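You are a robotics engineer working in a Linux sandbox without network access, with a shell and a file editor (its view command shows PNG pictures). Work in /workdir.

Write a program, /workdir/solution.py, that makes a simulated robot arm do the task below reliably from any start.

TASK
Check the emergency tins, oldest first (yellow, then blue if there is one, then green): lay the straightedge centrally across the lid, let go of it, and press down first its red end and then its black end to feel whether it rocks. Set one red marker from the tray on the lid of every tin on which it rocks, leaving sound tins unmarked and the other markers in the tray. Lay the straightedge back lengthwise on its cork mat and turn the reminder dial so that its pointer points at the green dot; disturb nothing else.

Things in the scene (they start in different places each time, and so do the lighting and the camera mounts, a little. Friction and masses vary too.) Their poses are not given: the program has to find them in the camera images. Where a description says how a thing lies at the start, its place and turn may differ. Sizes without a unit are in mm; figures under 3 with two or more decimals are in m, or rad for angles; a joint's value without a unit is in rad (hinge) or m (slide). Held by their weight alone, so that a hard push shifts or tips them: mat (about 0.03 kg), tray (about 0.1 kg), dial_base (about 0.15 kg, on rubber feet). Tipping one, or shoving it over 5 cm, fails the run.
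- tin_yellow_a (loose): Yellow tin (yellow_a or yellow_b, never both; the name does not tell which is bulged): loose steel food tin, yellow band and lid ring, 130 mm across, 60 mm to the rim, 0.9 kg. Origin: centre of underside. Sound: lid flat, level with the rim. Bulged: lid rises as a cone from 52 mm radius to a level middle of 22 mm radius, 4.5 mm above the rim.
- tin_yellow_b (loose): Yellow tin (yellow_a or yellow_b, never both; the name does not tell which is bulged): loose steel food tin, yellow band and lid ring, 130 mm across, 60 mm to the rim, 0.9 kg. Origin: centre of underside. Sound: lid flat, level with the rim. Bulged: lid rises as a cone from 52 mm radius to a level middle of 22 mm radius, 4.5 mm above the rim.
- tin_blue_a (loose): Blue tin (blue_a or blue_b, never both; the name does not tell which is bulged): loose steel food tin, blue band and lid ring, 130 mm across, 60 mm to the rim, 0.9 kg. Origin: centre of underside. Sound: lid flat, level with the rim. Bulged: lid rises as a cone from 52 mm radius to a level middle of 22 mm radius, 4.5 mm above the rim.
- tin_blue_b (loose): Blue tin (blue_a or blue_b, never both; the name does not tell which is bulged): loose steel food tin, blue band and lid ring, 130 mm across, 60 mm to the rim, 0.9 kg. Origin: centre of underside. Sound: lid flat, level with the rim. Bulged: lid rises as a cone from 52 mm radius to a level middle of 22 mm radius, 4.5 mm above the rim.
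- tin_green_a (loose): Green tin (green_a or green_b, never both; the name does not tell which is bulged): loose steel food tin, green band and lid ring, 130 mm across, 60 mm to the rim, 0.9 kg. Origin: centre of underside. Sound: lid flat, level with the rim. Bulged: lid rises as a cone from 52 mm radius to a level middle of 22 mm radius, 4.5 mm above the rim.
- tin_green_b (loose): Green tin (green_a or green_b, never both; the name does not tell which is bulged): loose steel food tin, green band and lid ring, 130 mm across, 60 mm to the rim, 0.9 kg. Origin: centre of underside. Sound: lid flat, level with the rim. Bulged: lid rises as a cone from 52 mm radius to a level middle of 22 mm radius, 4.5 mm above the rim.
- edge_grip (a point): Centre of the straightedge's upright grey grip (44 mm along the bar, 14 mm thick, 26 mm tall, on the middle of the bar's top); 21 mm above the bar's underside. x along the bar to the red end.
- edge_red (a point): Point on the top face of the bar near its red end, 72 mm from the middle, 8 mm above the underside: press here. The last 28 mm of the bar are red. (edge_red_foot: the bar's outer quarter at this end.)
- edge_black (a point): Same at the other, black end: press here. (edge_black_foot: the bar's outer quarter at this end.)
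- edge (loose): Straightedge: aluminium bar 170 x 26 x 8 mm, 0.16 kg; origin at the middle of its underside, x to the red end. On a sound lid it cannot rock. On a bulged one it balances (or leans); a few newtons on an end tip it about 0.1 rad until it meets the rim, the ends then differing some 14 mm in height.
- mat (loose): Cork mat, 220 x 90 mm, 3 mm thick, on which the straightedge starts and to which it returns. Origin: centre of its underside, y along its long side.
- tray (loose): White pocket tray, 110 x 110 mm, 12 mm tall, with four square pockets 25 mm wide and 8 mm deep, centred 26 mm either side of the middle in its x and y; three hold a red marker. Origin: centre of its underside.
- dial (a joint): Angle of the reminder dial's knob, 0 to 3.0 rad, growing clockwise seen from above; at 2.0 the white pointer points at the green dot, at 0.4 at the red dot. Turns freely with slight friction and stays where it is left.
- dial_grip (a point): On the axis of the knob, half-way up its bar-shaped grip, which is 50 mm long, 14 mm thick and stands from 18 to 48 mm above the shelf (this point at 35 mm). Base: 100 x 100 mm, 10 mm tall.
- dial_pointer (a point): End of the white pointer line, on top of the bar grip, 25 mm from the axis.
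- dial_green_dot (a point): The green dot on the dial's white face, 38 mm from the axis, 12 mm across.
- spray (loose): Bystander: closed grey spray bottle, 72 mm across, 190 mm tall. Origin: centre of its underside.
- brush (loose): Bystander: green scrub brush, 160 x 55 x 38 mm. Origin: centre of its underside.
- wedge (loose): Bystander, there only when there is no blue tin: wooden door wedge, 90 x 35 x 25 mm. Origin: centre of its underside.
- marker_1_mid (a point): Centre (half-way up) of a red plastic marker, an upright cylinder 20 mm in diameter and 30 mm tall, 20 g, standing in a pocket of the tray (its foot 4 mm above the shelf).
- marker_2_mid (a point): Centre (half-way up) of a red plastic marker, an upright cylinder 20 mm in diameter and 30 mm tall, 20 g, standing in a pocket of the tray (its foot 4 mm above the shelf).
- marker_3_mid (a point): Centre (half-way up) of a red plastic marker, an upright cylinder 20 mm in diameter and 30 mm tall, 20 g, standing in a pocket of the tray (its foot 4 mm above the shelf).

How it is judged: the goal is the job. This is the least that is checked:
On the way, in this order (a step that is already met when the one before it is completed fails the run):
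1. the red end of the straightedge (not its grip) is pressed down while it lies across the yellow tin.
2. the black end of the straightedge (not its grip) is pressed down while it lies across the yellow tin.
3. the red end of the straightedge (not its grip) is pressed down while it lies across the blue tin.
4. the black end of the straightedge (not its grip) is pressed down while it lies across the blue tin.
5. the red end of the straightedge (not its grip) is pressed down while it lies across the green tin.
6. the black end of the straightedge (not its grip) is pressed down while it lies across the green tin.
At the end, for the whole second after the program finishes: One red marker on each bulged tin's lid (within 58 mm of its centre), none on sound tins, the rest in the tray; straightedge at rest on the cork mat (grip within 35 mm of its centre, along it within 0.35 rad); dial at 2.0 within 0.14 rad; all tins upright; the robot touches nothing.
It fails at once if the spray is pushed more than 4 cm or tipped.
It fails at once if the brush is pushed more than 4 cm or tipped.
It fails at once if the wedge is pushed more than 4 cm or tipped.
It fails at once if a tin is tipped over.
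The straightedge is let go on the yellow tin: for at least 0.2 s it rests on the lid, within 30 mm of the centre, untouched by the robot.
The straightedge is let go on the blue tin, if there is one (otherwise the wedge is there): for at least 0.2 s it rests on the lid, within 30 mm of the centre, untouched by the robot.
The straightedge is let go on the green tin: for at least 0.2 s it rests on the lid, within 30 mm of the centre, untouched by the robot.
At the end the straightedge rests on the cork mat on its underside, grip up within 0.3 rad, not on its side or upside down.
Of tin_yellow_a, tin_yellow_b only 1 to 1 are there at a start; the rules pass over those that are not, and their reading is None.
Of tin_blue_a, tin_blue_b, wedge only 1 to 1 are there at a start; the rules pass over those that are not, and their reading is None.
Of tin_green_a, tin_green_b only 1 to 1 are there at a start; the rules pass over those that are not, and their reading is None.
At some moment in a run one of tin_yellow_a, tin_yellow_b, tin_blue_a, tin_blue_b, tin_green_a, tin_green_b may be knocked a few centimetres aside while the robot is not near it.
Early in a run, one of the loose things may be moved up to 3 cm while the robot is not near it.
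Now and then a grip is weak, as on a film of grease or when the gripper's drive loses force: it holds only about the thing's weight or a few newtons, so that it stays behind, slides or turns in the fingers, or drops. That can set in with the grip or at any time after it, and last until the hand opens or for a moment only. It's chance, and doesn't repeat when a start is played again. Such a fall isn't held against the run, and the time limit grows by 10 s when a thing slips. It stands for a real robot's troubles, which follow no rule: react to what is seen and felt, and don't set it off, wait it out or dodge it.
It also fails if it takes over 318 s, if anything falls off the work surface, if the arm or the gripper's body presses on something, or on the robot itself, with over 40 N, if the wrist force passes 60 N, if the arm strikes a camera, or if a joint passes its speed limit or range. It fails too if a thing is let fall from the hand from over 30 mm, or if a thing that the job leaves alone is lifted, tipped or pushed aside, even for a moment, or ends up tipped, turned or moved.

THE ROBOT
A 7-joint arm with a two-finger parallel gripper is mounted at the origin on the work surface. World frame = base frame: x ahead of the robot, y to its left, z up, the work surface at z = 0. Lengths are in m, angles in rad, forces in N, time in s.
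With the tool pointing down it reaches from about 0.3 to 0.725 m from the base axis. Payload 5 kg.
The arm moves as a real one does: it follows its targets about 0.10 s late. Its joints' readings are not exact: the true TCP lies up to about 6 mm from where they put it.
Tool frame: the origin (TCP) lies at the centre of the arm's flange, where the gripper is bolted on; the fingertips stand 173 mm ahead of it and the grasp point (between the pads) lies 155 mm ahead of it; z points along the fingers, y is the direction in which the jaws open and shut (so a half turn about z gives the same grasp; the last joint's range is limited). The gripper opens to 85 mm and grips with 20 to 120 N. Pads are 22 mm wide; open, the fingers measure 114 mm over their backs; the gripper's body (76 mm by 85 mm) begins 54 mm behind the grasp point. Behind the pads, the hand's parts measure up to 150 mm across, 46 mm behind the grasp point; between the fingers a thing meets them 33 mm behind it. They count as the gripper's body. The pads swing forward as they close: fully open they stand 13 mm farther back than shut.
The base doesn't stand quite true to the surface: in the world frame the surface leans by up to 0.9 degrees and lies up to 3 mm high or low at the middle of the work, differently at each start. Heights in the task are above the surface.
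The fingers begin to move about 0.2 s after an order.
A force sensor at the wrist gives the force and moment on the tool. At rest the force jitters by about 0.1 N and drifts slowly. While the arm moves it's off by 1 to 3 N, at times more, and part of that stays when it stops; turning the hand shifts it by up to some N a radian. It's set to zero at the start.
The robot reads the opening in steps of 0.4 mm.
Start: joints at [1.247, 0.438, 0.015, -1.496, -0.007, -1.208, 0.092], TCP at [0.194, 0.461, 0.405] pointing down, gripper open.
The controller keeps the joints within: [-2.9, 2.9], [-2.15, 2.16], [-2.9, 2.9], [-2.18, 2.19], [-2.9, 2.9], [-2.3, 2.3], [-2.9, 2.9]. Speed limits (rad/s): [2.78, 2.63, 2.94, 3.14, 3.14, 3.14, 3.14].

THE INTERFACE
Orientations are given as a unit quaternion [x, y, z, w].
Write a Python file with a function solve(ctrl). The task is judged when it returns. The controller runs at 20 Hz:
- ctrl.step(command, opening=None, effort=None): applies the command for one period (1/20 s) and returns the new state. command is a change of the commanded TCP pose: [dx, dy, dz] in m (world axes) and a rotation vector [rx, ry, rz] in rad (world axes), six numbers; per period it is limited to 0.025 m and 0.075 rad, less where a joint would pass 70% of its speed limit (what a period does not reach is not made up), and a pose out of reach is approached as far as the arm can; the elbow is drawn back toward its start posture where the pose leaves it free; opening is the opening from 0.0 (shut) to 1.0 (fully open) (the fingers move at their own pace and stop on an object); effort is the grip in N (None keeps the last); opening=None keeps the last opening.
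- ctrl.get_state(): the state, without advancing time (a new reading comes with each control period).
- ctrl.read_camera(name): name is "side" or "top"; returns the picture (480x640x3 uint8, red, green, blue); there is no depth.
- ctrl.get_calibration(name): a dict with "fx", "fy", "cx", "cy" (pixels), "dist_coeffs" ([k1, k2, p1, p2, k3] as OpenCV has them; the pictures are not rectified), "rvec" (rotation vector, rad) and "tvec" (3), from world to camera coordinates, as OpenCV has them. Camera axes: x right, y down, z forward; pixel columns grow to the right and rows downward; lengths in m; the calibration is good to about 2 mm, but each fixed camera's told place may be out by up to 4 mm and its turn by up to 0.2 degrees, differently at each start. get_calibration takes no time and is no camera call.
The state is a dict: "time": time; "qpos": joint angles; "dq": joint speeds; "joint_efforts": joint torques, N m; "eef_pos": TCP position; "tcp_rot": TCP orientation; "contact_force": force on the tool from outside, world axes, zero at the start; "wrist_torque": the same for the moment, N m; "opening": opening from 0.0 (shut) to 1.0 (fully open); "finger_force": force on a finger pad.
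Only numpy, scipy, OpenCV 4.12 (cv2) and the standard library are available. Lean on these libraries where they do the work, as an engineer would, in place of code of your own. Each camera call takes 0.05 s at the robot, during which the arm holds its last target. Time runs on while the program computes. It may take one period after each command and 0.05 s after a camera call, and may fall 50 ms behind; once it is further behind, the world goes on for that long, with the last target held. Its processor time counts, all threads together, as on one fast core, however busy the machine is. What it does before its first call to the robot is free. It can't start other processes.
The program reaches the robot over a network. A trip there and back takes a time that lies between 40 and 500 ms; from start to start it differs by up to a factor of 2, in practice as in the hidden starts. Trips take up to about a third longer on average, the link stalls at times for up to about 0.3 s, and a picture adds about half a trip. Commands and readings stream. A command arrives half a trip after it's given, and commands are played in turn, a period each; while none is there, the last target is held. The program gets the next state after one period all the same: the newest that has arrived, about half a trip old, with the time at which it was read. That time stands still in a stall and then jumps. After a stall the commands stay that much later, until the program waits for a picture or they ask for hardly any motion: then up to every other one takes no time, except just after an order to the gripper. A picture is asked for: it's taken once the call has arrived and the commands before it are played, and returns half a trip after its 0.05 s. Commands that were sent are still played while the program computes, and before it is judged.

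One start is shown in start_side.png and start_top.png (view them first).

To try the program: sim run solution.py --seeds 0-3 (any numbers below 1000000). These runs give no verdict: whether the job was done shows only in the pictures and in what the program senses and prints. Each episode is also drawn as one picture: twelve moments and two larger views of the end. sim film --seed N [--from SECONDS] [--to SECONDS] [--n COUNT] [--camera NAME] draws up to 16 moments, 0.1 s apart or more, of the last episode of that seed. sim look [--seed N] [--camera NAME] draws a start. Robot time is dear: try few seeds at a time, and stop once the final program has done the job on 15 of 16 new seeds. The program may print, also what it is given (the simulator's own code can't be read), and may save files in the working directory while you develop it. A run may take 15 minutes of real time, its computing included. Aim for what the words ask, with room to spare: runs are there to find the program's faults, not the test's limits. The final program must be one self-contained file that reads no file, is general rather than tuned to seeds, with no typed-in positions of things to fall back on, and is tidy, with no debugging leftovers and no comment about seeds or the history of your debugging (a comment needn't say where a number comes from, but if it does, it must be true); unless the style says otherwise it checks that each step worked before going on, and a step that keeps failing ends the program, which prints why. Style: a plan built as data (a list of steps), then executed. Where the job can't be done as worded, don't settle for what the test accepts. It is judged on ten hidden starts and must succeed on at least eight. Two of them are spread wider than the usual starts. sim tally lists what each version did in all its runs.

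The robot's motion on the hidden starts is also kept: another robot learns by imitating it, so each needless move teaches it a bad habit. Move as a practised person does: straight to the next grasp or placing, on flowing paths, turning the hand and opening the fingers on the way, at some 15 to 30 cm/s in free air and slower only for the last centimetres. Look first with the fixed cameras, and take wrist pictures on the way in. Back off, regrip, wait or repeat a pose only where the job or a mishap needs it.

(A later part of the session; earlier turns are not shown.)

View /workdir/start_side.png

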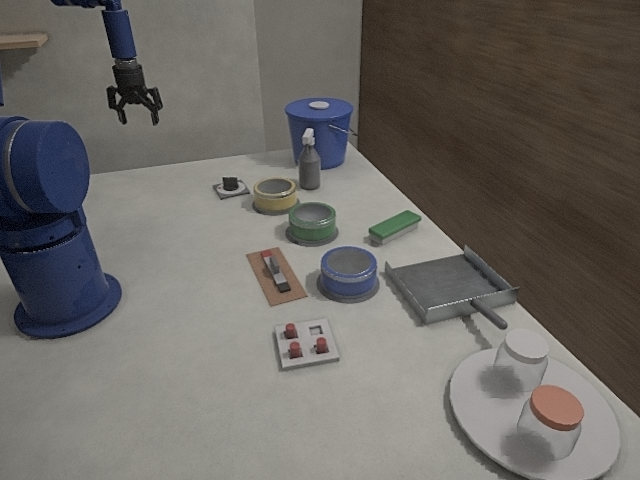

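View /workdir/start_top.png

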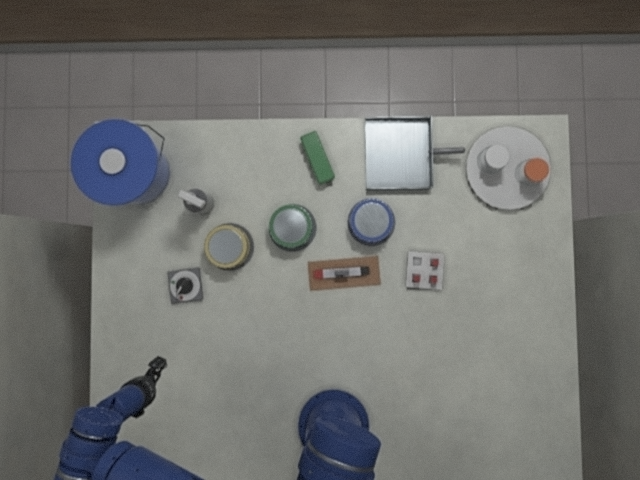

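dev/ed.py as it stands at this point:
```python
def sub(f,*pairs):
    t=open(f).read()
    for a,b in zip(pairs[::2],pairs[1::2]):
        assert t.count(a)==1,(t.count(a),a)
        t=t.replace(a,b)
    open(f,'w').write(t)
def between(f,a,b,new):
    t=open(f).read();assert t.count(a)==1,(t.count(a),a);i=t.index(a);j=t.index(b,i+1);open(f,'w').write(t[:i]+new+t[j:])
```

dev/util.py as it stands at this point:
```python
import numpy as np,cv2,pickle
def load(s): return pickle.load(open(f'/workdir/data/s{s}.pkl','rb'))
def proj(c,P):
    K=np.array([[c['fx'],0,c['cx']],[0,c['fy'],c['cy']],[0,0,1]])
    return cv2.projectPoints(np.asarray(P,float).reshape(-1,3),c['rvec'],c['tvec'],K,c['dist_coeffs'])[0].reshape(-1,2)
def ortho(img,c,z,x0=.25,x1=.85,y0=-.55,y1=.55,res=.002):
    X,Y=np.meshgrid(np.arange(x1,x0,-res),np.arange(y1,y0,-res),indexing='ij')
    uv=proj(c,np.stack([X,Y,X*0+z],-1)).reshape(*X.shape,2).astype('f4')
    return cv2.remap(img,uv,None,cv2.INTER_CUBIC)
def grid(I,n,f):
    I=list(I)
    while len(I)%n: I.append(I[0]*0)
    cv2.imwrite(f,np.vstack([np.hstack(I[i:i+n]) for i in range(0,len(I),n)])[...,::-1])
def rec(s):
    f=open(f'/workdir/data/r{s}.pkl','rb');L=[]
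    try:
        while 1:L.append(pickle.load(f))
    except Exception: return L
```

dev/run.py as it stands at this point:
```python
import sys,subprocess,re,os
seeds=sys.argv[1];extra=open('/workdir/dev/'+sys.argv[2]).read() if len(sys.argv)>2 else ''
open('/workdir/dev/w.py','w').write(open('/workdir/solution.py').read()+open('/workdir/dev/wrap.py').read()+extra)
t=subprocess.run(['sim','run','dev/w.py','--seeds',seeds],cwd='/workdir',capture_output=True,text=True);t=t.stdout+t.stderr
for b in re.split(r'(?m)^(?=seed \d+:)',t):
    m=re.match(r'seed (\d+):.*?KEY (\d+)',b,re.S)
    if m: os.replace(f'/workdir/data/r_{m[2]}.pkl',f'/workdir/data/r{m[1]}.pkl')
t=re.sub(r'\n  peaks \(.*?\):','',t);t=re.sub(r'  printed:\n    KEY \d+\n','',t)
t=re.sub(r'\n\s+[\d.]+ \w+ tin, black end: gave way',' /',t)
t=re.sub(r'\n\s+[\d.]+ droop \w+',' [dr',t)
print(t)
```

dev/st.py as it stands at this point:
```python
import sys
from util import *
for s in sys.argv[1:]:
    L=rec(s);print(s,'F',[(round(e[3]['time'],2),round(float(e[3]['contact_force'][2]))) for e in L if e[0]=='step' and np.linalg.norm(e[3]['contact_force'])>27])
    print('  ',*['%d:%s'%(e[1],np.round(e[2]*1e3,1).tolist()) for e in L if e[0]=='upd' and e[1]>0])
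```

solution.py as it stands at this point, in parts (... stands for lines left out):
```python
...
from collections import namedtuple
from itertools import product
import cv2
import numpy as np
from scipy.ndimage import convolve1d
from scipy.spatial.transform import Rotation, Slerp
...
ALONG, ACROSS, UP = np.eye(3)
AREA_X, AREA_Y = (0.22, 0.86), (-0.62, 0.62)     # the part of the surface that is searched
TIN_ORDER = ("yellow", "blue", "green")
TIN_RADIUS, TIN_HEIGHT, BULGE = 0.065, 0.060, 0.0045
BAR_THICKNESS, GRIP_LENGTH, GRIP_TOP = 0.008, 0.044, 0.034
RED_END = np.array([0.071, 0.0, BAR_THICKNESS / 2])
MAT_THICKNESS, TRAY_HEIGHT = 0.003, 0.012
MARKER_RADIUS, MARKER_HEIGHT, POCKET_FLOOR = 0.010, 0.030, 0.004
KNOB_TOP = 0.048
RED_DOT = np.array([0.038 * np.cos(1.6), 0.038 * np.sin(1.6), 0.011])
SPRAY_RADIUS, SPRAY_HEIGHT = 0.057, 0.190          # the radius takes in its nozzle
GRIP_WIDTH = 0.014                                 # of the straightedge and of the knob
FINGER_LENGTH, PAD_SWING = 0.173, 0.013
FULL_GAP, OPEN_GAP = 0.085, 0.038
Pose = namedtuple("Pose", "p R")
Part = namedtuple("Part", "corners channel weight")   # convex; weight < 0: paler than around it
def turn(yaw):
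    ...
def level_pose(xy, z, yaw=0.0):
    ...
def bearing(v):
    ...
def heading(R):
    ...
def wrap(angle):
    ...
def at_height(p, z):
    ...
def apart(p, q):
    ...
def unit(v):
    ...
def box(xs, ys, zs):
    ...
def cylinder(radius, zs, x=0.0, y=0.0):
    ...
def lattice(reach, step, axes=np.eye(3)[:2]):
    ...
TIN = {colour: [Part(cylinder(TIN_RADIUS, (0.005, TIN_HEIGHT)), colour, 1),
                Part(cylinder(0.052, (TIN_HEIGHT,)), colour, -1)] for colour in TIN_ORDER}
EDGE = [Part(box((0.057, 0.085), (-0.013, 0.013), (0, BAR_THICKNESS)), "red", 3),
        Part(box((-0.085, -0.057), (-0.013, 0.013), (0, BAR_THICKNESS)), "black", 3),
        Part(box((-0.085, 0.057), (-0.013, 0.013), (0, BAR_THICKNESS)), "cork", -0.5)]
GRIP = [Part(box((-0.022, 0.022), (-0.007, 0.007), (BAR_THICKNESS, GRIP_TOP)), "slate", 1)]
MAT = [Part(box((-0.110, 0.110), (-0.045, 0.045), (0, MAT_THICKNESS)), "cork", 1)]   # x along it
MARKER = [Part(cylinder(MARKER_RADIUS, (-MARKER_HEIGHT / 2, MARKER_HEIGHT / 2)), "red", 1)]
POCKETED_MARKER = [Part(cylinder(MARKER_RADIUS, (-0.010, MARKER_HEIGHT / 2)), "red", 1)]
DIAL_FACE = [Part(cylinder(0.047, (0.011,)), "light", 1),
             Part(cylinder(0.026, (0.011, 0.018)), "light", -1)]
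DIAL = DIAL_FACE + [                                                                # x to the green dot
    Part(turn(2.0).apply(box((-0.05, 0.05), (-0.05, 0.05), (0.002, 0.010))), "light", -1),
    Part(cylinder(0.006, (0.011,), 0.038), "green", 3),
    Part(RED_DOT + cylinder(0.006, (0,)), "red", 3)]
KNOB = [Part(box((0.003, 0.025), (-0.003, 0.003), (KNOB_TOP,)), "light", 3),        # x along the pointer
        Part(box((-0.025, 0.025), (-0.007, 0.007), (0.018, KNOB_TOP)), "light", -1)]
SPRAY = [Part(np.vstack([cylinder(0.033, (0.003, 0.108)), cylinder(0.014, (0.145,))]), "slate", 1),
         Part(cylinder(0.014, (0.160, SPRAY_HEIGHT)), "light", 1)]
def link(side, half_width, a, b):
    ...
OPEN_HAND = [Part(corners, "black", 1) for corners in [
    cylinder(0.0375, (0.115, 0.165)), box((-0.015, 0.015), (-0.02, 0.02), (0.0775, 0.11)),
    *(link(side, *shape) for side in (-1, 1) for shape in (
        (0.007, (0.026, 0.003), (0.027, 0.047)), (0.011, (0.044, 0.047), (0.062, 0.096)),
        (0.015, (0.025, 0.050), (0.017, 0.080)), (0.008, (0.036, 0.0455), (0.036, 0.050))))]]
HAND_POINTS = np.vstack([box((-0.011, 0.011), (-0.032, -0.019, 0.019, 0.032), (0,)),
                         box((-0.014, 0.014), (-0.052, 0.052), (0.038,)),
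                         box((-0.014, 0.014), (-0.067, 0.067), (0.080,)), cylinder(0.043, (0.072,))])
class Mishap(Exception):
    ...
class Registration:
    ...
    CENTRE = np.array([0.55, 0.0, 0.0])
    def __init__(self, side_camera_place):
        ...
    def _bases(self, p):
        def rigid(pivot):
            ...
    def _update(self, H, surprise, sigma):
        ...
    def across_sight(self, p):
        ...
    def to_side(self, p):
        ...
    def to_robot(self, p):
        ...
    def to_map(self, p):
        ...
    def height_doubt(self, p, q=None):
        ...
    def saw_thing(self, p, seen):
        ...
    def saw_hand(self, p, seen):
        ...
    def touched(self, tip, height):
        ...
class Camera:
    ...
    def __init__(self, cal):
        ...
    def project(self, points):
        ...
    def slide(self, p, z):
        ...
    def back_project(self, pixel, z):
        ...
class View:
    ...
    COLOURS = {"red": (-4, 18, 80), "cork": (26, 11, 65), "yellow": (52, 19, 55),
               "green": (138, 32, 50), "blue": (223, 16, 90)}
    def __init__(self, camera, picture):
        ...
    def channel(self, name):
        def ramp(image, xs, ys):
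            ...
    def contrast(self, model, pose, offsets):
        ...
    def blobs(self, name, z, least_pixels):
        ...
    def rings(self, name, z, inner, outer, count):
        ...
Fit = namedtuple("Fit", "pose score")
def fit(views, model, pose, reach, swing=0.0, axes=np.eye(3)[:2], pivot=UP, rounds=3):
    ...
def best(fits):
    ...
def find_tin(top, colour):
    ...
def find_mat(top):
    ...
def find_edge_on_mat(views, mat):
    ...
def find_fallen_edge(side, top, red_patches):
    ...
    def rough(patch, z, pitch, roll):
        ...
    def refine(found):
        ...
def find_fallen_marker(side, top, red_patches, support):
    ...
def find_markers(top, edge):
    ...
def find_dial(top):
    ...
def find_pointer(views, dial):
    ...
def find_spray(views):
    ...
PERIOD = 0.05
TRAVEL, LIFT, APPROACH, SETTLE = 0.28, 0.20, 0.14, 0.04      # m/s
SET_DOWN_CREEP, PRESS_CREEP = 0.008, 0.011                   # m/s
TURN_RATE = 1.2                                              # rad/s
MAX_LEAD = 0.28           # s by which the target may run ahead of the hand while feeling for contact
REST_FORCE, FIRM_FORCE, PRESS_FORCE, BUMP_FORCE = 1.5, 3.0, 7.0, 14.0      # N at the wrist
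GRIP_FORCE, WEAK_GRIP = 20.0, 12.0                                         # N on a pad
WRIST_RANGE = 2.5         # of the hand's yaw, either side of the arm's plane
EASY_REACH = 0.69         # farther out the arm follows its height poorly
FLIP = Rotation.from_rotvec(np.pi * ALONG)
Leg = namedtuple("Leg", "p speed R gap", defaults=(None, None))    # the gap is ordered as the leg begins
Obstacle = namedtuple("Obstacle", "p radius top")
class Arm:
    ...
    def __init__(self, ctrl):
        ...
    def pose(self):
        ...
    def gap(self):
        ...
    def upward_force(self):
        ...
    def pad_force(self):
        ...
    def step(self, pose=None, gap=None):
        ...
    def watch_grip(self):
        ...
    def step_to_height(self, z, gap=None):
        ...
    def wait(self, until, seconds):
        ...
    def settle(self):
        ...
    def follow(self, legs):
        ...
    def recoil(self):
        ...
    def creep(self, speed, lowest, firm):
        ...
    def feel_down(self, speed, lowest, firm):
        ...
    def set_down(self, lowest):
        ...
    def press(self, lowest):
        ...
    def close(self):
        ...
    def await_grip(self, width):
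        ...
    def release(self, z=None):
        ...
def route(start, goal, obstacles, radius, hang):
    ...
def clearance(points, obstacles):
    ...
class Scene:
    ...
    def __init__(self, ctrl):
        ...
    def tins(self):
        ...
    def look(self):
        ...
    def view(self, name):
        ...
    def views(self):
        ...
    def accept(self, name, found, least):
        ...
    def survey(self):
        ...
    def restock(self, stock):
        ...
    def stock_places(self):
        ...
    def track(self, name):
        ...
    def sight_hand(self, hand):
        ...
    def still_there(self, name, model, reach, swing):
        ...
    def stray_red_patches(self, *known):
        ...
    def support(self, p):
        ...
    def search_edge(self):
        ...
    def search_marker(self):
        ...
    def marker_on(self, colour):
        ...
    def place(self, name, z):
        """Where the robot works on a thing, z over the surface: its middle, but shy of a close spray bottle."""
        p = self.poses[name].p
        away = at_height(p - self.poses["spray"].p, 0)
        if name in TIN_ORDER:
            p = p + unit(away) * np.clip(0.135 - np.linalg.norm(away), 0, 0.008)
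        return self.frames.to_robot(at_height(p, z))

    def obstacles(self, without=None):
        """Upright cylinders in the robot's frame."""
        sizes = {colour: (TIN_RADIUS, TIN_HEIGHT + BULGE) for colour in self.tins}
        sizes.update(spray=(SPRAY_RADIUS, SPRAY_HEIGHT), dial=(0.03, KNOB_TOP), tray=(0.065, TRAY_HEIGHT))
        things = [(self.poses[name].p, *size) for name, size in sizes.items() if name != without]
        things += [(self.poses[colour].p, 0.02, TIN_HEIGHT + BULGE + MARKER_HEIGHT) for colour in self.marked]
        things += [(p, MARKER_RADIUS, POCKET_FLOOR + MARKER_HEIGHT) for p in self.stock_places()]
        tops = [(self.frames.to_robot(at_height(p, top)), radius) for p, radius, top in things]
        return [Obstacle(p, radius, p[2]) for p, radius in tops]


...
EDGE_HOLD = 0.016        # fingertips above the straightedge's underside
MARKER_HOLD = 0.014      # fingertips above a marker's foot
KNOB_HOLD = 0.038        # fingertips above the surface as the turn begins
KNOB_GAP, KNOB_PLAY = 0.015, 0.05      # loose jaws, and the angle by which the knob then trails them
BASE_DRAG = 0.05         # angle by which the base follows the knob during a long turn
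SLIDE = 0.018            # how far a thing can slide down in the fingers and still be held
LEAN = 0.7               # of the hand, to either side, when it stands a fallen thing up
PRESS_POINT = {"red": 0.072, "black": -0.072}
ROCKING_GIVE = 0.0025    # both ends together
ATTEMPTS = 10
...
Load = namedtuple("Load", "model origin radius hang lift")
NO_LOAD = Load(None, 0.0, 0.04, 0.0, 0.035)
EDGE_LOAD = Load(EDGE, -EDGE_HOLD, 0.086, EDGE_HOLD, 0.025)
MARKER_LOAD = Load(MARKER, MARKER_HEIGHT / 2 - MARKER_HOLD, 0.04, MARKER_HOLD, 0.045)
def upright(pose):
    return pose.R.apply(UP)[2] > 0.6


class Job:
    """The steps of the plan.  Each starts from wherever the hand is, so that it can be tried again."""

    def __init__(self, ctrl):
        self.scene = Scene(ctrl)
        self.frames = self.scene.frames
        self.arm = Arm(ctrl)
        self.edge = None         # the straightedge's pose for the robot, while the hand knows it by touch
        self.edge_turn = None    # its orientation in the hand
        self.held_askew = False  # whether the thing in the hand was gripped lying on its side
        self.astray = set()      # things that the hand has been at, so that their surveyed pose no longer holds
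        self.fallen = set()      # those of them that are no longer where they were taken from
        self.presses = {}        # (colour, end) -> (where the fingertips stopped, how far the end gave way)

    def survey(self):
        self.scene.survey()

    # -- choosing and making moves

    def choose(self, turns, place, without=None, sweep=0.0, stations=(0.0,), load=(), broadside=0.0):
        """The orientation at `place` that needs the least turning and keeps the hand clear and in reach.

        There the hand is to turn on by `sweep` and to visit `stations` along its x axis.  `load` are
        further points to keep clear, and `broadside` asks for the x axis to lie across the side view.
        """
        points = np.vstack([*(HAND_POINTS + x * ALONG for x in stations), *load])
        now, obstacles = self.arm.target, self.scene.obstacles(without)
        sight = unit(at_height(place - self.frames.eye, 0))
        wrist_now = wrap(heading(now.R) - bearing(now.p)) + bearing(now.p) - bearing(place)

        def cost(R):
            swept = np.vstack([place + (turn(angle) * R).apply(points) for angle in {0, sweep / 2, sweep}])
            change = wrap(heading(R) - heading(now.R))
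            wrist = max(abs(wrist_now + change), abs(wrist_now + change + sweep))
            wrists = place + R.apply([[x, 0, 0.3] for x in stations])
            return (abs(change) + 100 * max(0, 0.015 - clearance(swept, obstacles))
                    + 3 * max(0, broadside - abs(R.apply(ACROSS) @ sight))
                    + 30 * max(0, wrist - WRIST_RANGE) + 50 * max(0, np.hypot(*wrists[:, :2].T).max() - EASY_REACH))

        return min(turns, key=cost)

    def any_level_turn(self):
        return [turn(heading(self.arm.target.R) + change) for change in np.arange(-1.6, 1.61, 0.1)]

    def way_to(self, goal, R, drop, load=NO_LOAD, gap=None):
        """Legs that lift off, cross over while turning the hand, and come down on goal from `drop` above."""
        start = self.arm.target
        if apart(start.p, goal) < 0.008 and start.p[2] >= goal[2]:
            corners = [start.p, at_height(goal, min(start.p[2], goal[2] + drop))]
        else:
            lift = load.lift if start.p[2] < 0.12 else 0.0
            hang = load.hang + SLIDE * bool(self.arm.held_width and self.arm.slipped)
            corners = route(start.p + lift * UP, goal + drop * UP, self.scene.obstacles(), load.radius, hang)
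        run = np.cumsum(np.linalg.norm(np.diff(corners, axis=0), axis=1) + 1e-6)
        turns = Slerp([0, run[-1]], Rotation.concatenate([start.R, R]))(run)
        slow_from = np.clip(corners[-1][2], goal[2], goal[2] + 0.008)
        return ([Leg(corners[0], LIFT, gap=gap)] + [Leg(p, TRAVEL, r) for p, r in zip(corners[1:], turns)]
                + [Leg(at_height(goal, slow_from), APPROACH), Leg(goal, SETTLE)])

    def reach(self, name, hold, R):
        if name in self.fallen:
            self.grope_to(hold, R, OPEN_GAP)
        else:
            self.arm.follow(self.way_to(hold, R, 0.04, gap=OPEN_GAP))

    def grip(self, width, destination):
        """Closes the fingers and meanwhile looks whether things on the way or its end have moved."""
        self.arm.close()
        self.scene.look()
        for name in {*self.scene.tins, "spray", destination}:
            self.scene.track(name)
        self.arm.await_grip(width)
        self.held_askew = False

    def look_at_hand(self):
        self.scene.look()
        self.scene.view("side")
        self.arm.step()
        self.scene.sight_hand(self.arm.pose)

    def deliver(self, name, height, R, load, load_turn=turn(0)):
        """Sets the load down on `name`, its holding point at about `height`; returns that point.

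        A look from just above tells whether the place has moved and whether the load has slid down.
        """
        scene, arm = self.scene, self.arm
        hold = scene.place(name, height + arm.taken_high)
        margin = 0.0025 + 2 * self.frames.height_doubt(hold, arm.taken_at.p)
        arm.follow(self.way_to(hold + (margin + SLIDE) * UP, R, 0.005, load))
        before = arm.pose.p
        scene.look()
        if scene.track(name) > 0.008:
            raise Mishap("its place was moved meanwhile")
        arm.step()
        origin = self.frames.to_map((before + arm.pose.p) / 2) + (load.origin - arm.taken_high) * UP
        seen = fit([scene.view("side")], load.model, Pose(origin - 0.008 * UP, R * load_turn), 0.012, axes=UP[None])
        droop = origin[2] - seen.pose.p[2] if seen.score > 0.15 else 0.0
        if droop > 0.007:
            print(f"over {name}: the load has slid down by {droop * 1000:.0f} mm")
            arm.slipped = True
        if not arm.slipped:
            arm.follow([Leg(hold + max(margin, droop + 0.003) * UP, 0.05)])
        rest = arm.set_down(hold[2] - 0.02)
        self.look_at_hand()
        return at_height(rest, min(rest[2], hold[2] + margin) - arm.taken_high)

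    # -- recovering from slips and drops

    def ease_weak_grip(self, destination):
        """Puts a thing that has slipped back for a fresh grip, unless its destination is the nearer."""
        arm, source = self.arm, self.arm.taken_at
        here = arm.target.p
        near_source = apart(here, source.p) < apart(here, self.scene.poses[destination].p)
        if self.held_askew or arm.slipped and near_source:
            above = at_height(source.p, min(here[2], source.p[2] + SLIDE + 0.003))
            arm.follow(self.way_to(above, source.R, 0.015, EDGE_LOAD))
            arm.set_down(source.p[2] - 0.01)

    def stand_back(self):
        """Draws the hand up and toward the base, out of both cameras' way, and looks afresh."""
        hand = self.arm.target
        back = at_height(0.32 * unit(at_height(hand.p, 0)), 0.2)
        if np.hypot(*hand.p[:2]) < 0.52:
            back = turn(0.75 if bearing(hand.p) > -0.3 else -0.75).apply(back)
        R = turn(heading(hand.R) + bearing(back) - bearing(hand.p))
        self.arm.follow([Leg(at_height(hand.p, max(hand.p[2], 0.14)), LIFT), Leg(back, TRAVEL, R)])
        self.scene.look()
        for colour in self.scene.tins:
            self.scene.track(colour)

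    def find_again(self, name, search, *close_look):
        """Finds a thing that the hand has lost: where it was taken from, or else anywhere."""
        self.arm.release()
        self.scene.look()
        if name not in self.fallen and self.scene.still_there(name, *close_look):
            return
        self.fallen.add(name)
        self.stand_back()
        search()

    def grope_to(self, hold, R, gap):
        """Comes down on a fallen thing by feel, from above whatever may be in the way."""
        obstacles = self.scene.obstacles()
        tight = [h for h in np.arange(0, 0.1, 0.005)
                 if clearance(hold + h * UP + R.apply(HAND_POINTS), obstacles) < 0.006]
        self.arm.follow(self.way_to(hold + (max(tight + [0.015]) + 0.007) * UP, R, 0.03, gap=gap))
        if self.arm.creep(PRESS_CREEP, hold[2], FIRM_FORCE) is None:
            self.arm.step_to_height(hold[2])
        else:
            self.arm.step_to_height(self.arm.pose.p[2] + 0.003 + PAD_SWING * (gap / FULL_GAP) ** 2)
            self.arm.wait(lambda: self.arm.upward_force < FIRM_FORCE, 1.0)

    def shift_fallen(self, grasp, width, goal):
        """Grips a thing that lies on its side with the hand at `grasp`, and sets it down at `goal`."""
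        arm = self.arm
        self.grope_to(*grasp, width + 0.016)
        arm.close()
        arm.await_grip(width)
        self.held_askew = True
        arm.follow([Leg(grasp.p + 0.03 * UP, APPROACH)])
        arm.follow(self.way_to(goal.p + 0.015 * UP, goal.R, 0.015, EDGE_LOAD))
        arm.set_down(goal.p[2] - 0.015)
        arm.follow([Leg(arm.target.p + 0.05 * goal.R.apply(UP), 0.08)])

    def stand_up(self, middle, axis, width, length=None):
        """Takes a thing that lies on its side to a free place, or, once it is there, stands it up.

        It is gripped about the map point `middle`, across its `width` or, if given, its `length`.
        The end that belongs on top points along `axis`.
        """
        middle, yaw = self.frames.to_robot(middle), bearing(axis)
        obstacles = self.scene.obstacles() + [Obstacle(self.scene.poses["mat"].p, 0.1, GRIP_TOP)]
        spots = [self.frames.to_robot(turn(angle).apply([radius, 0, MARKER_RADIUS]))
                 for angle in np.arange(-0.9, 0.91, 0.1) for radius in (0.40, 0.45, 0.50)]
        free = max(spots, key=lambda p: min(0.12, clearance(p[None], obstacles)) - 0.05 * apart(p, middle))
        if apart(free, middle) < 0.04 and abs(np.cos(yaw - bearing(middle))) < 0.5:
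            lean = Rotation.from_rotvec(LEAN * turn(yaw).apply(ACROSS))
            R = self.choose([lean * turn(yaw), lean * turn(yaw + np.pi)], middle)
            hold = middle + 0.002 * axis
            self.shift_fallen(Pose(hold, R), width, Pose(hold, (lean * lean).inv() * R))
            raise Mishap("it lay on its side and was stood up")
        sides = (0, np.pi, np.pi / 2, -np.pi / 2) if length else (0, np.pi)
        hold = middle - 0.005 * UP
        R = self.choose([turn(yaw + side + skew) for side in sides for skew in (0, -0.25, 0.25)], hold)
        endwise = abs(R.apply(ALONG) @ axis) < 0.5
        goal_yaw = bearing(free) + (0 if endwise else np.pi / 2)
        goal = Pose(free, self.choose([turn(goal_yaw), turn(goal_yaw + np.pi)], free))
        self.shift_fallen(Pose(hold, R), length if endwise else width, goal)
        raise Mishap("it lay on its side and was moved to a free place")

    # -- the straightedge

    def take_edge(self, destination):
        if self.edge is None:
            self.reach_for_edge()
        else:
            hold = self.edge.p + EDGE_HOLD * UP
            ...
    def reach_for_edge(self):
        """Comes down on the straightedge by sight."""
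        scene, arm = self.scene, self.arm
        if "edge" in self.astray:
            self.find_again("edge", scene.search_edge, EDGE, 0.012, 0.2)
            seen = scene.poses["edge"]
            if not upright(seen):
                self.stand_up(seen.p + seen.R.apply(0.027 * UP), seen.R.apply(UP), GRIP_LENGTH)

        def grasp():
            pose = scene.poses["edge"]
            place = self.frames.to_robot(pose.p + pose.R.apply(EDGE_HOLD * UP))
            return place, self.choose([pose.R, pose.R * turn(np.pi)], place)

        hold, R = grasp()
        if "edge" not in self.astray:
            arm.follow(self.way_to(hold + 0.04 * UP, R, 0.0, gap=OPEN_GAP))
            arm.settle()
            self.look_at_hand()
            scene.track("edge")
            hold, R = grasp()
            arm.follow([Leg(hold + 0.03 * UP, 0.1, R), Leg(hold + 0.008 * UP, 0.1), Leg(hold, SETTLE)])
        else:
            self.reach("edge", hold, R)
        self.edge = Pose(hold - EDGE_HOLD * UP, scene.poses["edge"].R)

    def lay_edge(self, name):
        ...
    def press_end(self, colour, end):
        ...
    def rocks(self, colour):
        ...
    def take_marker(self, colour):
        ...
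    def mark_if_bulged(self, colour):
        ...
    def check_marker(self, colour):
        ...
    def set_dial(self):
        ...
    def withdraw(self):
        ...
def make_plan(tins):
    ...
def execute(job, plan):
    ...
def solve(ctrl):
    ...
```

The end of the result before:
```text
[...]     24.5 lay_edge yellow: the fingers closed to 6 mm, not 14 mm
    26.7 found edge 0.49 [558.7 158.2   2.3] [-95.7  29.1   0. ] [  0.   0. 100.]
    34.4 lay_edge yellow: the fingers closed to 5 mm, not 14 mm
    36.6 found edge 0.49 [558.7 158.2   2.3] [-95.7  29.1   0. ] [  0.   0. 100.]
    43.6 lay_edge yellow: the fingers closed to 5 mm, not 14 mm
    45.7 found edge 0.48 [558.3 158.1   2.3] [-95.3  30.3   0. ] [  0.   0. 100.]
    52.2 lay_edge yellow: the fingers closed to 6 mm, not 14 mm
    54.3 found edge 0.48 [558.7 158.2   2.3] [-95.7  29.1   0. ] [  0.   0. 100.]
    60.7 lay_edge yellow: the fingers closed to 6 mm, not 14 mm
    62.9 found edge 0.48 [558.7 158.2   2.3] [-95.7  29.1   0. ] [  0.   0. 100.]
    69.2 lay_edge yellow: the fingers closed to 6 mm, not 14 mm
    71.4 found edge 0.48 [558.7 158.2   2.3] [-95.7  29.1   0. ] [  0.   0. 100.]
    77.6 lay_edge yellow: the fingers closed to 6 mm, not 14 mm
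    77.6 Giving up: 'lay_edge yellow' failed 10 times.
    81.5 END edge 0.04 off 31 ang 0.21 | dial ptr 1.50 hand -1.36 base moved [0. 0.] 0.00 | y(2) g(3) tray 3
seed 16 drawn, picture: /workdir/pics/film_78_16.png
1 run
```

```bash
cd /workdir/dev; python3 - <<'E'
from ed import *
F='../solution.py'
sub(F,'''        obstacles = self.scene.obstacles() + [Obstacle(self.scene.poses["mat"].p, 0.1, GRIP_TOP)]
        spots = [self.frames.to_robot(turn(angle).apply([radius, 0, MARKER_RADIUS]))
                 for angle in np.arange(-0.9, 0.91, 0.1) for radius in (0.40, 0.45, 0.50)]
        free = max(spots, key=lambda p: min(0.12, clearance(p[None], obstacles)) - 0.05 * apart(p, middle))
''','''        free = self.scene.free_place(middle, MARKER_RADIUS)
''','''    def obstacles(self''','''    def free_place(self, near, z):
        """A point for the robot, z over the surface, with room all round."""
        obstacles = self.obstacles() + [Obstacle(self.poses["mat"].p, 0.1, GRIP_TOP)]
        spots = [self.frames.to_robot(turn(angle).apply([radius, 0, z]))
                 for angle in np.arange(-0.9, 0.91, 0.1) for radius in (0.40, 0.45, 0.50)]
        return max(spots, key=lambda p: min(0.12, clearance(at_height(p, 0)[None], obstacles)) - 0.05 * apart(p, near))

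    def obstacles(self''','''            self.reach("edge", hold, R)
''','''            if "edge" in self.fallen and clearance(hold + R.apply(HAND_POINTS), scene.obstacles()) < 0:
                self.free_edge(hold, R)
            self.reach("edge", hold, R)
''','''    # -- the straightedge
''','''    def free_edge(self, hold, R):
        """Takes the straightedge by the ends of its grip out of a place too narrow for the usual grasp."""
        free = self.scene.free_place(hold, EDGE_HOLD)
        R = self.choose([R * turn(np.pi / 2), R * turn(-np.pi / 2)], hold)
        goal = Pose(free, self.choose([turn(bearing(free)), turn(bearing(free) + np.pi)], free))
        self.shift_fallen(Pose(hold, R), GRIP_LENGTH, goal)
        raise Mishap("it lay hemmed in and was moved to a free place")

    # -- the straightedge
''','Grips a thing that lies on its side with the hand at','Grips a fallen thing with the hand at','whether the thing in the hand was gripped lying on its side','whether the thing in the hand is held otherwise than for its delivery')
E
python3 - <<'E'
import sys;sys.path.insert(0,'..')
from util import *
from solution import *
class C:
    def __init__(s,d):s.d=d
    def get_calibration(s,n):return s.d['cal_'+n]
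    def read_camera(s,n):return s.d[n][0]
R=[]
for sd in range(40):
    sc=Scene(C(load(sd)));sc.survey();P=sc.poses;O=sc.obstacles('dial')
    c=lambda p,R,O=O:clearance(p+R.apply(HAND_POINTS),O)
    T=[o for o in O if o.top>.055]
    R.append([c(sc.place('edge',.019),P['edge'].R),c(sc.place('mat',.019),P['mat'].R),min(c(sc.place('dial',.038-.012*f),turn(1.6*(1-f))*P['dial'].R) for f in np.linspace(0,1,9)),min(max(c(p,turn(a),T) for a in np.arange(0,3.2,.1)) for p in sc.stock_places())])
R=np.array(R)
for k in range(4):print([(int(i),round(float(R[i,k]),3)) for i in np.argsort(R[:,k])[:5]])
E
python3 run.py 16 inj2.py
```

```text
[(22, 0.027), (32, 0.027), (5, 0.029), (7, 0.031), (23, 0.033)]
[(22, 0.022), (5, 0.032), (32, 0.033), (7, 0.034), (2, 0.037)]
[(37, 0.047), (8, 0.047), (16, 0.053), (14, 0.058), (23, 0.06)]
[(2, 0.051), (35, 0.055), (29, 0.058), (30, 0.058), (19, 0.059)]
seed 16: ran (99.61 s, 4.08 s of it while the program computed) {'wrist_N': 27.94, 'joint_speed': 0.52}
    6.2 INJECT
    6.8 lay_edge yellow: the grip went weak
    6.8 lay_edge yellow: it slipped out of the fingers
    8.7 found edge 0.5 [579.3 175.3   3.7] [-99.8  -5.8   0. ] [  0.   0. 100.]
    30.4 lay_edge yellow: it lay hemmed in and was moved to a free place
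    32.2 found edge 0.7 [353.  189.5   1. ] [-48.7  87.3   0. ] [  0.   0. 100.]
    51.3 yellow tin, red end: gave way 4.6 mm / 3.9 mm
    63.6 green tin, red end: gave way 0.0 mm / 0.0 mm
    77.4 mark_if_bulged yellow: the grip went weak
    94.0 Done. Marked: yellow
    97.7 END edge 0.68 off 5 ang 0.00 | dial ptr -0.01 hand 0.01 base moved [-0.4 -3.6] -0.06 | y(0)[0.  0.2] g(0) tray 2
seed 16 drawn, picture: /workdir/pics/film_79_16.png
1 run
```

```bash
cd /workdir/dev; md5sum ../solution.py; python3 run.py 1000-1015 | grep -v drawn | sed 's/ tin, red end: gave way//'; python3 st.py $(seq 1000 1015) | grep F; ls -t ../pics | head -2
```

```text
b065444d9432c9b510ca74af8dbaa8ff  ../solution.py
seed 1000: ran (63.83 s, 0.75 s of it while the program computed) {'wrist_N': 30.21, 'joint_speed': 0.44}
    12.0 yellow 0.0 mm / 0.0 mm
    24.4 blue 0.0 mm / 0.0 mm
    34.7 green 3.7 mm / 4.3 mm
    58.4 Done. Marked: green
    62.1 END edge 0.80 off 9 ang -0.01 | dial ptr -0.02 hand -0.02 base moved [-0.  -0.4] -0.03 | y(69) b(0) g(1)[-0.6 -0.8] tray 2
seed 1001: ran (74.19 s, 0.76 s of it while the program computed) {'wrist_N': 26.95, 'joint_speed': 0.37}
    12.5 yellow 0.0 mm / 0.0 mm
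    23.4 blue 3.8 mm / 4.4 mm
    35.8 green 4.4 mm / 4.4 mm
    69.0 blue: moved by 53 mm
    69.0 Done. Marked: blue, green
    72.5 END edge 0.69 off 5 ang 0.01 | dial ptr -0.02 hand 0.03 base moved [-3.1 -3.6] -0.08 | y(0) b(53)[ 9.9 -8. ] g(0)[1.8 1.6] tray 1
seed 1002: ran (67.13 s, 0.54 s of it while the program computed) {'wrist_N': 33.52, 'joint_speed': 0.44}
    11.7 yellow 0.0 mm / 0.0 mm
    21.9 blue 4.0 mm / 4.4 mm
    35.6 green 0.0 mm / 0.0 mm
    40.4 lay_edge mat: the grip went weak
    40.5 lay_edge mat: it slipped out of the fingers
    51.6 over blue: the load has slid down by 7 mm
    62.2 Done. Marked: blue
    65.5 END edge 0.78 off 1 ang 0.00 | dial ptr -0.01 hand 0.01 base moved [-1.8 -3.6] -0.06 | y(60) b(0)[-2.   1.7] g(0) tray 2
seed 1003: ran (93.07 s, 2.62 s of it while the program computed) {'wrist_N': 20.24, 'joint_speed': 0.42}
    5.0 lay_edge yellow: the grip went weak
    5.2 lay_edge yellow: it slipped out of the fingers
    15.2 blue: moved by 69 mm
    23.7 yellow 4.5 mm / 4.4 mm
    36.3 blue 5.0 mm / 2.8 mm
    47.3 green 3.9 mm / 4.8 mm
    65.5 mark_if_bulged blue: the grip went weak
    65.8 mark_if_bulged blue: it slipped out of the fingers
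    87.9 Done. Marked: blue, green, yellow
    91.3 END edge 0.79 off 6 ang 0.00 | dial ptr 0.02 hand 0.02 base moved [ 0.  -1.8] -0.07 | y(0)[-1.1 -2.9] b(69)[-1.1  1.5] g(0)[0.6 0.8] tray 0
seed 1004: ran (71.1 s, 0.62 s of it while the program computed) {'wrist_N': 25.07, 'joint_speed': 0.49}
    12.4 yellow 0.0 mm / 0.0 mm
    16.3 green: moved by 38 mm
    23.4 blue 4.0 mm / 4.3 mm
    34.8 green 3.3 mm / 5.1 mm
    65.8 Done. Marked: blue, green
    69.5 END edge 0.85 off 6 ang 0.00 | dial ptr 0.01 hand -0.01 base moved [-2.2 -8.4] -0.04 | y(0) b(1)[-0.9  0.9] g(39)[-1.4 -1.3] tray 1
seed 1005: ran (65.93 s, 0.5 s of it while the program computed) {'wrist_N': 23.04, 'joint_speed': 0.47}
    12.4 yellow 3.9 mm / 4.3 mm
    24.1 blue 0.0 mm / 0.0 mm
    37.1 green 0.0 mm / 0.0 mm
    60.7 Done. Marked: yellow
    64.3 END edge 0.83 off 3 ang -0.01 | dial ptr -0.02 hand 0.01 base moved [-1.8 -1.8] -0.06 | y(1)[ 0.  -2.5] b(1) g(0) tray 2
seed 1006: ran (53.23 s, 0.57 s of it while the program computed) {'wrist_N': 22.59, 'joint_speed': 0.36}
    12.0 yellow 4.4 mm / 4.0 mm
    23.4 green 0.0 mm / 0.0 mm
    36.9 yellow: moved by 53 mm
    48.1 Done. Marked: yellow
    51.6 END edge 0.77 off 5 ang 0.00 | dial ptr 0.03 hand 0.03 base moved [-2.2 -3.6] -0.08 | y(52)[ 0.1 -1.5] g(0) tray 2
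seed 1007: ran (49.62 s, 0.6 s of it while the program computed) {'wrist_N': 21.17, 'joint_speed': 0.41}
    12.6 yellow 0.0 mm / 0.0 mm
    22.6 green 3.8 mm / 4.3 mm
    27.1 yellow: moved by 50 mm
    44.6 Done. Marked: green
    48.0 END edge 0.73 off 6 ang 0.00 | dial ptr 0.01 hand 0.01 base moved [-3.1 -2.7] -0.06 | y(52) g(0)[-1.4 -1.3] tray 2
seed 1008: ran (74.93 s, 0.38 s of it while the program computed) {'wrist_N': 22.91, 'joint_speed': 0.32}
    11.7 yellow 3.9 mm / 4.3 mm
    22.8 blue 5.1 mm / 3.8 mm
    33.5 green 4.7 mm / 4.0 mm
    37.7 blue: moved by 41 mm
    70.3 Done. Marked: blue, green, yellow
    73.4 END edge 0.79 off 2 ang 0.00 | dial ptr -0.03 hand -0.03 base moved [ 0.  -2.2] -0.02 | y(1)[-0.9 -3. ] b(41)[-3.5  2.7] g(1)[-0.7  3. ] tray 0
seed 1009: ran (65.98 s, 0.61 s of it while the program computed) {'wrist_N': 21.81, 'joint_speed': 0.39}
    12.1 yellow 0.0 mm / 0.0 mm
    23.2 blue 4.1 mm / 4.2 mm
    27.4 yellow: moved by 59 mm
    33.8 green 3.5 mm / 4.7 mm
    61.0 Done. Marked: blue, green
    64.4 END edge 0.79 off 3 ang 0.00 | dial ptr 0.08 hand 0.07 base moved [-2.7 -2.7] -0.12 | y(60) b(0)[0.2 0.4] g(0)[-1.5  0.2] tray 1
seed 1010: ran (55.22 s, 0.73 s of it while the program computed) {'wrist_N': 24.86, 'joint_speed': 0.36}
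    12.6 yellow 0.0 mm / 0.0 mm
    23.6 blue 0.0 mm / 0.0 mm
    34.2 green 0.0 mm / 0.0 mm
    50.1 Done. Marked: none
    53.5 END edge 0.70 off 4 ang -0.01 | dial ptr 0.06 hand 0.01 base moved [-4.4 -6.2] -0.06 | y(0) b(0) g(55) tray 3
seed 1011: ran (64.74 s, 0.59 s of it while the program computed) {'wrist_N': 28.52, 'joint_speed': 0.34}
    11.7 yellow 0.0 mm / 0.0 mm
    23.4 blue 3.8 mm / 5.2 mm
    27.9 yellow: moved by 69 mm
    36.2 green 0.0 mm / 0.0 mm
    59.8 Done. Marked: blue
    63.1 END edge 0.79 off 5 ang 0.00 | dial ptr -0.08 hand -0.02 base moved [-2.2 -2.7] -0.03 | y(69) b(1)[0.8 1.4] g(1) tray 2
seed 1012: ran (51.45 s, 0.47 s of it while the program computed) {'wrist_N': 22.66, 'joint_speed': 0.47}
    11.5 yellow 4.4 mm / 4.6 mm
    17.8 over green: the load has slid down by 11 mm
    24.4 green 0.0 mm / 0.0 mm
    28.0 yellow: moved by 54 mm
    46.7 Done. Marked: yellow
    49.9 END edge 0.78 off 4 ang 0.00 | dial ptr -0.01 hand 0.04 base moved [-2.2 -3.1] -0.09 | y(55)[1.3 3.5] g(0) tray 2
seed 1013: ran (60.17 s, 0.47 s of it while the program computed) {'wrist_N': 19.31, 'joint_speed': 0.4}
    11.3 yellow 4.1 mm / 4.5 mm
    22.0 green 5.0 mm / 3.4 mm
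    36.7 yellow: moved by 37 mm
    36.7 mark_if_bulged yellow: its place was moved meanwhile
    55.1 Done. Marked: green, yellow
    58.5 END edge 0.67 off 5 ang 0.00 | dial ptr -0.03 hand 0.03 base moved [ 1.8 -2.2] -0.08 | y(36)[-2.3 -6.2] g(1)[ 0.8 -3.7] tray 1
seed 1014: ran (42.98 s, 0.52 s of it while the program computed) {'wrist_N': 25.69, 'joint_speed': 0.32}
    11.8 yellow 0.0 mm / 0.0 mm
    23.9 green 0.0 mm / 0.0 mm
    38.4 Done. Marked: none
    41.4 END edge 0.77 off 1 ang 0.02 | dial ptr 0.00 hand 0.04 base moved [ 5.8 -0.9] -0.09 | y(0) g(0) tray 3
seed 1015: ran (71.92 s, 0.43 s of it while the program computed) {'wrist_N': 23.57, 'joint_speed': 0.33}
    11.4 yellow 4.4 mm / 4.5 mm
    22.6 blue 3.7 mm / 5.1 mm
    33.9 green 0.0 mm / 0.0 mm
    46.2 green: moved by 72 mm
    67.3 Done. Marked: blue, yellow
    70.4 END edge 0.73 off 3 ang 0.00 | dial ptr 0.02 hand -0.01 base moved [ 0.  -2.7] -0.04 | y(1)[-0.3 -0.6] b(1)[ 0.3 -4.9] g(72) tray 1
16 run

1000 F [(31.68, 27), (31.73, 29)]
1001 F [(35.6, 27), (35.65, 27)]
1002 F [(46.58, 27), (46.63, 30), (46.68, 33)]
1003 F []
1004 F []
1005 F []
1006 F []
1007 F []
1008 F []
1009 F []
1010 F []
1011 F [(45.47, 27)]
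1012 F []
1013 F []
1014 F []
1015 F []
film_95_1015.png
film_95_1014.png
```

```bash
cd /workdir/dev; python3 -c "
from util import *
I=[]
for s in range(1000,1016):
    L=rec(s);im=ortho([e for e in L if e[0]=='pic' and e[1]=='top'][-1][2],L[0][1]['top'],0.02,.26,.82,-.56,.56,.0023);cv2.putText(im,str(s),(3,235),0,.6,(255,255,0),2);I.append(im)
grid(I,4,'m.png')"; cd ..; md5sum solution.py; grep -nEi "DEV\b|seed|open\(|pickle" solution.py; sim run solution.py --seeds 2000; cp $(ls -t pics/*_2000.png|head -1) dev/z.png; sim tally | tail -30
```

View /workdir/dev/m.png

View /workdir/dev/z.png

```text
b065444d9432c9b510ca74af8dbaa8ff  solution.py
seed 2000: ran (49.89 s, 0.6 s of it while the program computed)
  peaks (forces smoothed over 0.04 s; joint_speed as a share of its limit): {'wrist_N': 22.14, 'joint_speed': 0.36}
  printed:
    yellow tin, red end: gave way 0.0 mm
    yellow tin, black end: gave way 0.0 mm
    blue tin, red end: gave way 0.0 mm
    blue tin, black end: gave way 0.0 mm
    green tin, red end: gave way 0.0 mm
    green tin, black end: gave way 0.0 mm
    Done. Marked: none
seed 2000 drawn, picture: /workdir/pics/film_96_2000.png
1 run
versions 1-4: 44 runs
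version 5, dev/w.py: 3 runs, on seeds 0-2; peak wrist force 53 N, highest fall 0 mm, largest shift of a thing to be left alone 0 mm
version 6, dev/w.py: 6 runs, on seeds 3-8; peak wrist force 62 N, highest fall 0 mm, largest shift of a thing to be left alone 0 mm
version 7, dev/w.py: 8 runs, on seeds 3-10; peak wrist force 38 N, highest fall 0 mm, largest shift of a thing to be left alone 0 mm
version 8, dev/w.py: 4 runs, on seeds 11-14; peak wrist force 71 N, highest fall 70 mm, largest shift of a thing to be left alone 0 mm
version 9, dev/w.py: 5 runs, on seeds 12-16; peak wrist force 36 N, highest fall 0 mm, largest shift of a thing to be left alone 0 mm
version 10, dev/w.py: 3 runs, on seeds 12-14; peak wrist force 80 N, highest fall 61 mm, largest shift of a thing to be left alone 0 mm
version 11, dev/w.py: 3 runs, on seeds 12,15-16; peak wrist force 61 N, highest fall 40 mm, largest shift of a thing to be left alone 0 mm
version 12, dev/w.py: 1 runs, on seeds 16; peak wrist force 27 N, highest fall 18 mm, largest shift of a thing to be left alone 0 mm
version 13, dev/w.py: 1 runs, on seeds 16; peak wrist force 24 N, highest fall 32 mm, largest shift of a thing to be left alone 0 mm
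version 14, dev/w.py: 1 runs, on seeds 16; peak wrist force 28 N, highest fall 25 mm, largest shift of a thing to be left alone 0 mm
version 15, dev/w.py: 16 runs, on seeds 1000-1015; peak wrist force 34 N, highest fall 0 mm, largest shift of a thing to be left alone 0 mm
version 16, solution.py as it stands: 1 runs, on seeds 2000; peak wrist force 22 N, highest fall 0 mm, largest shift of a thing to be left alone 0 mm
```

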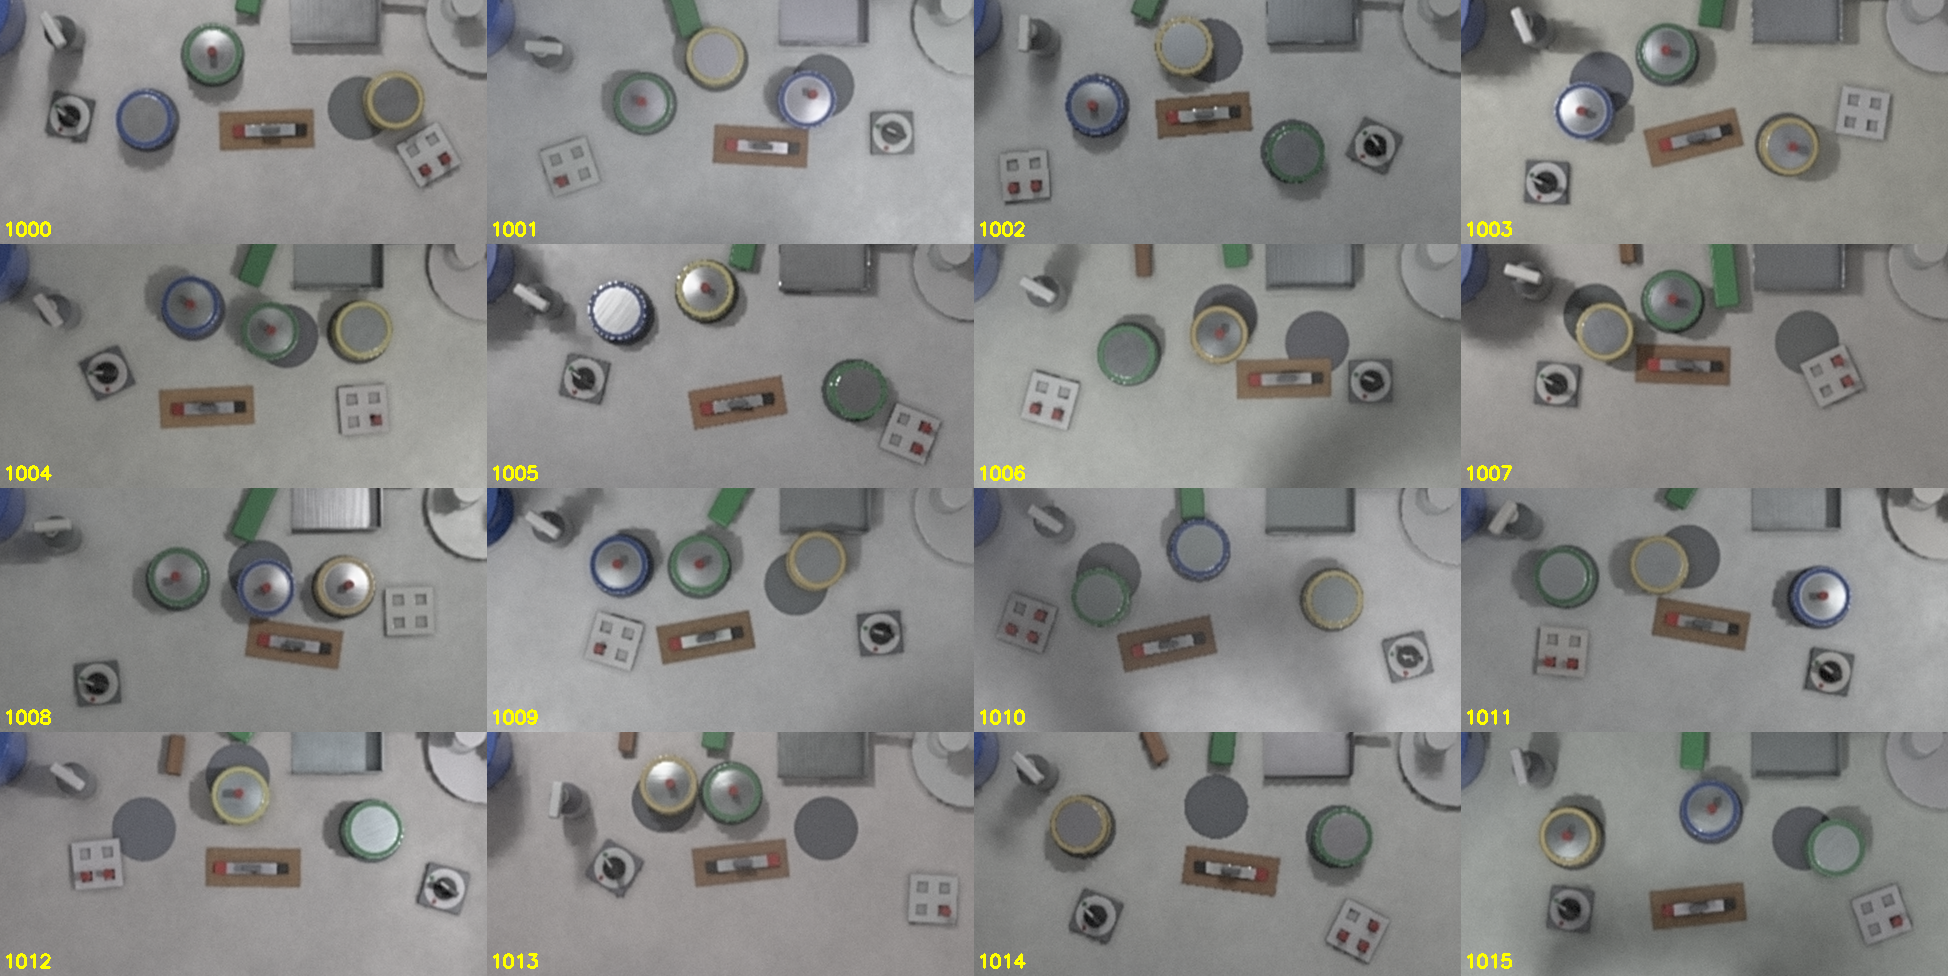

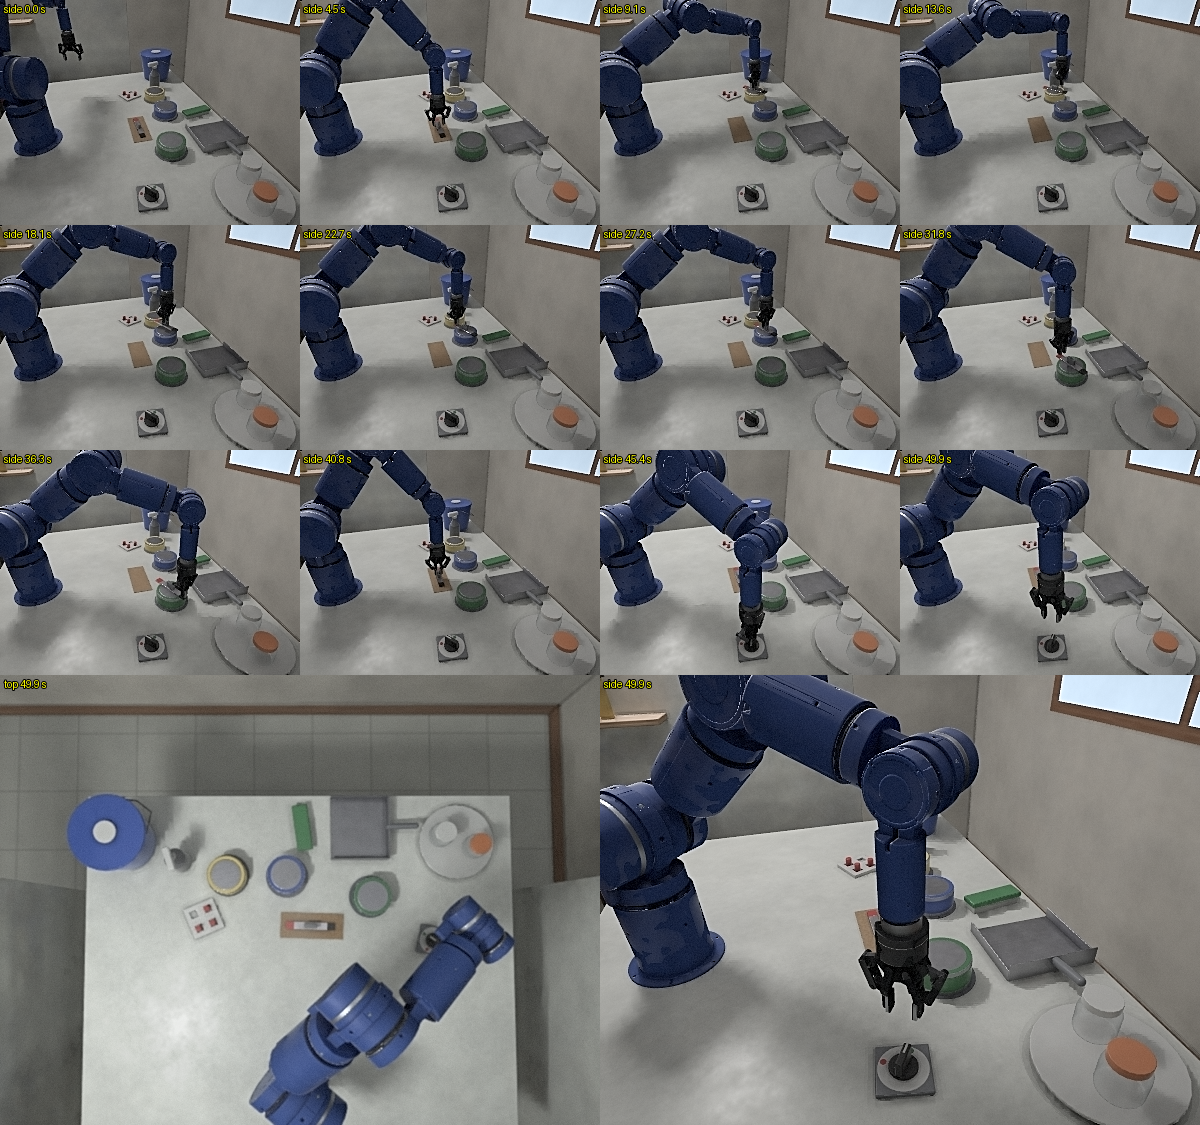

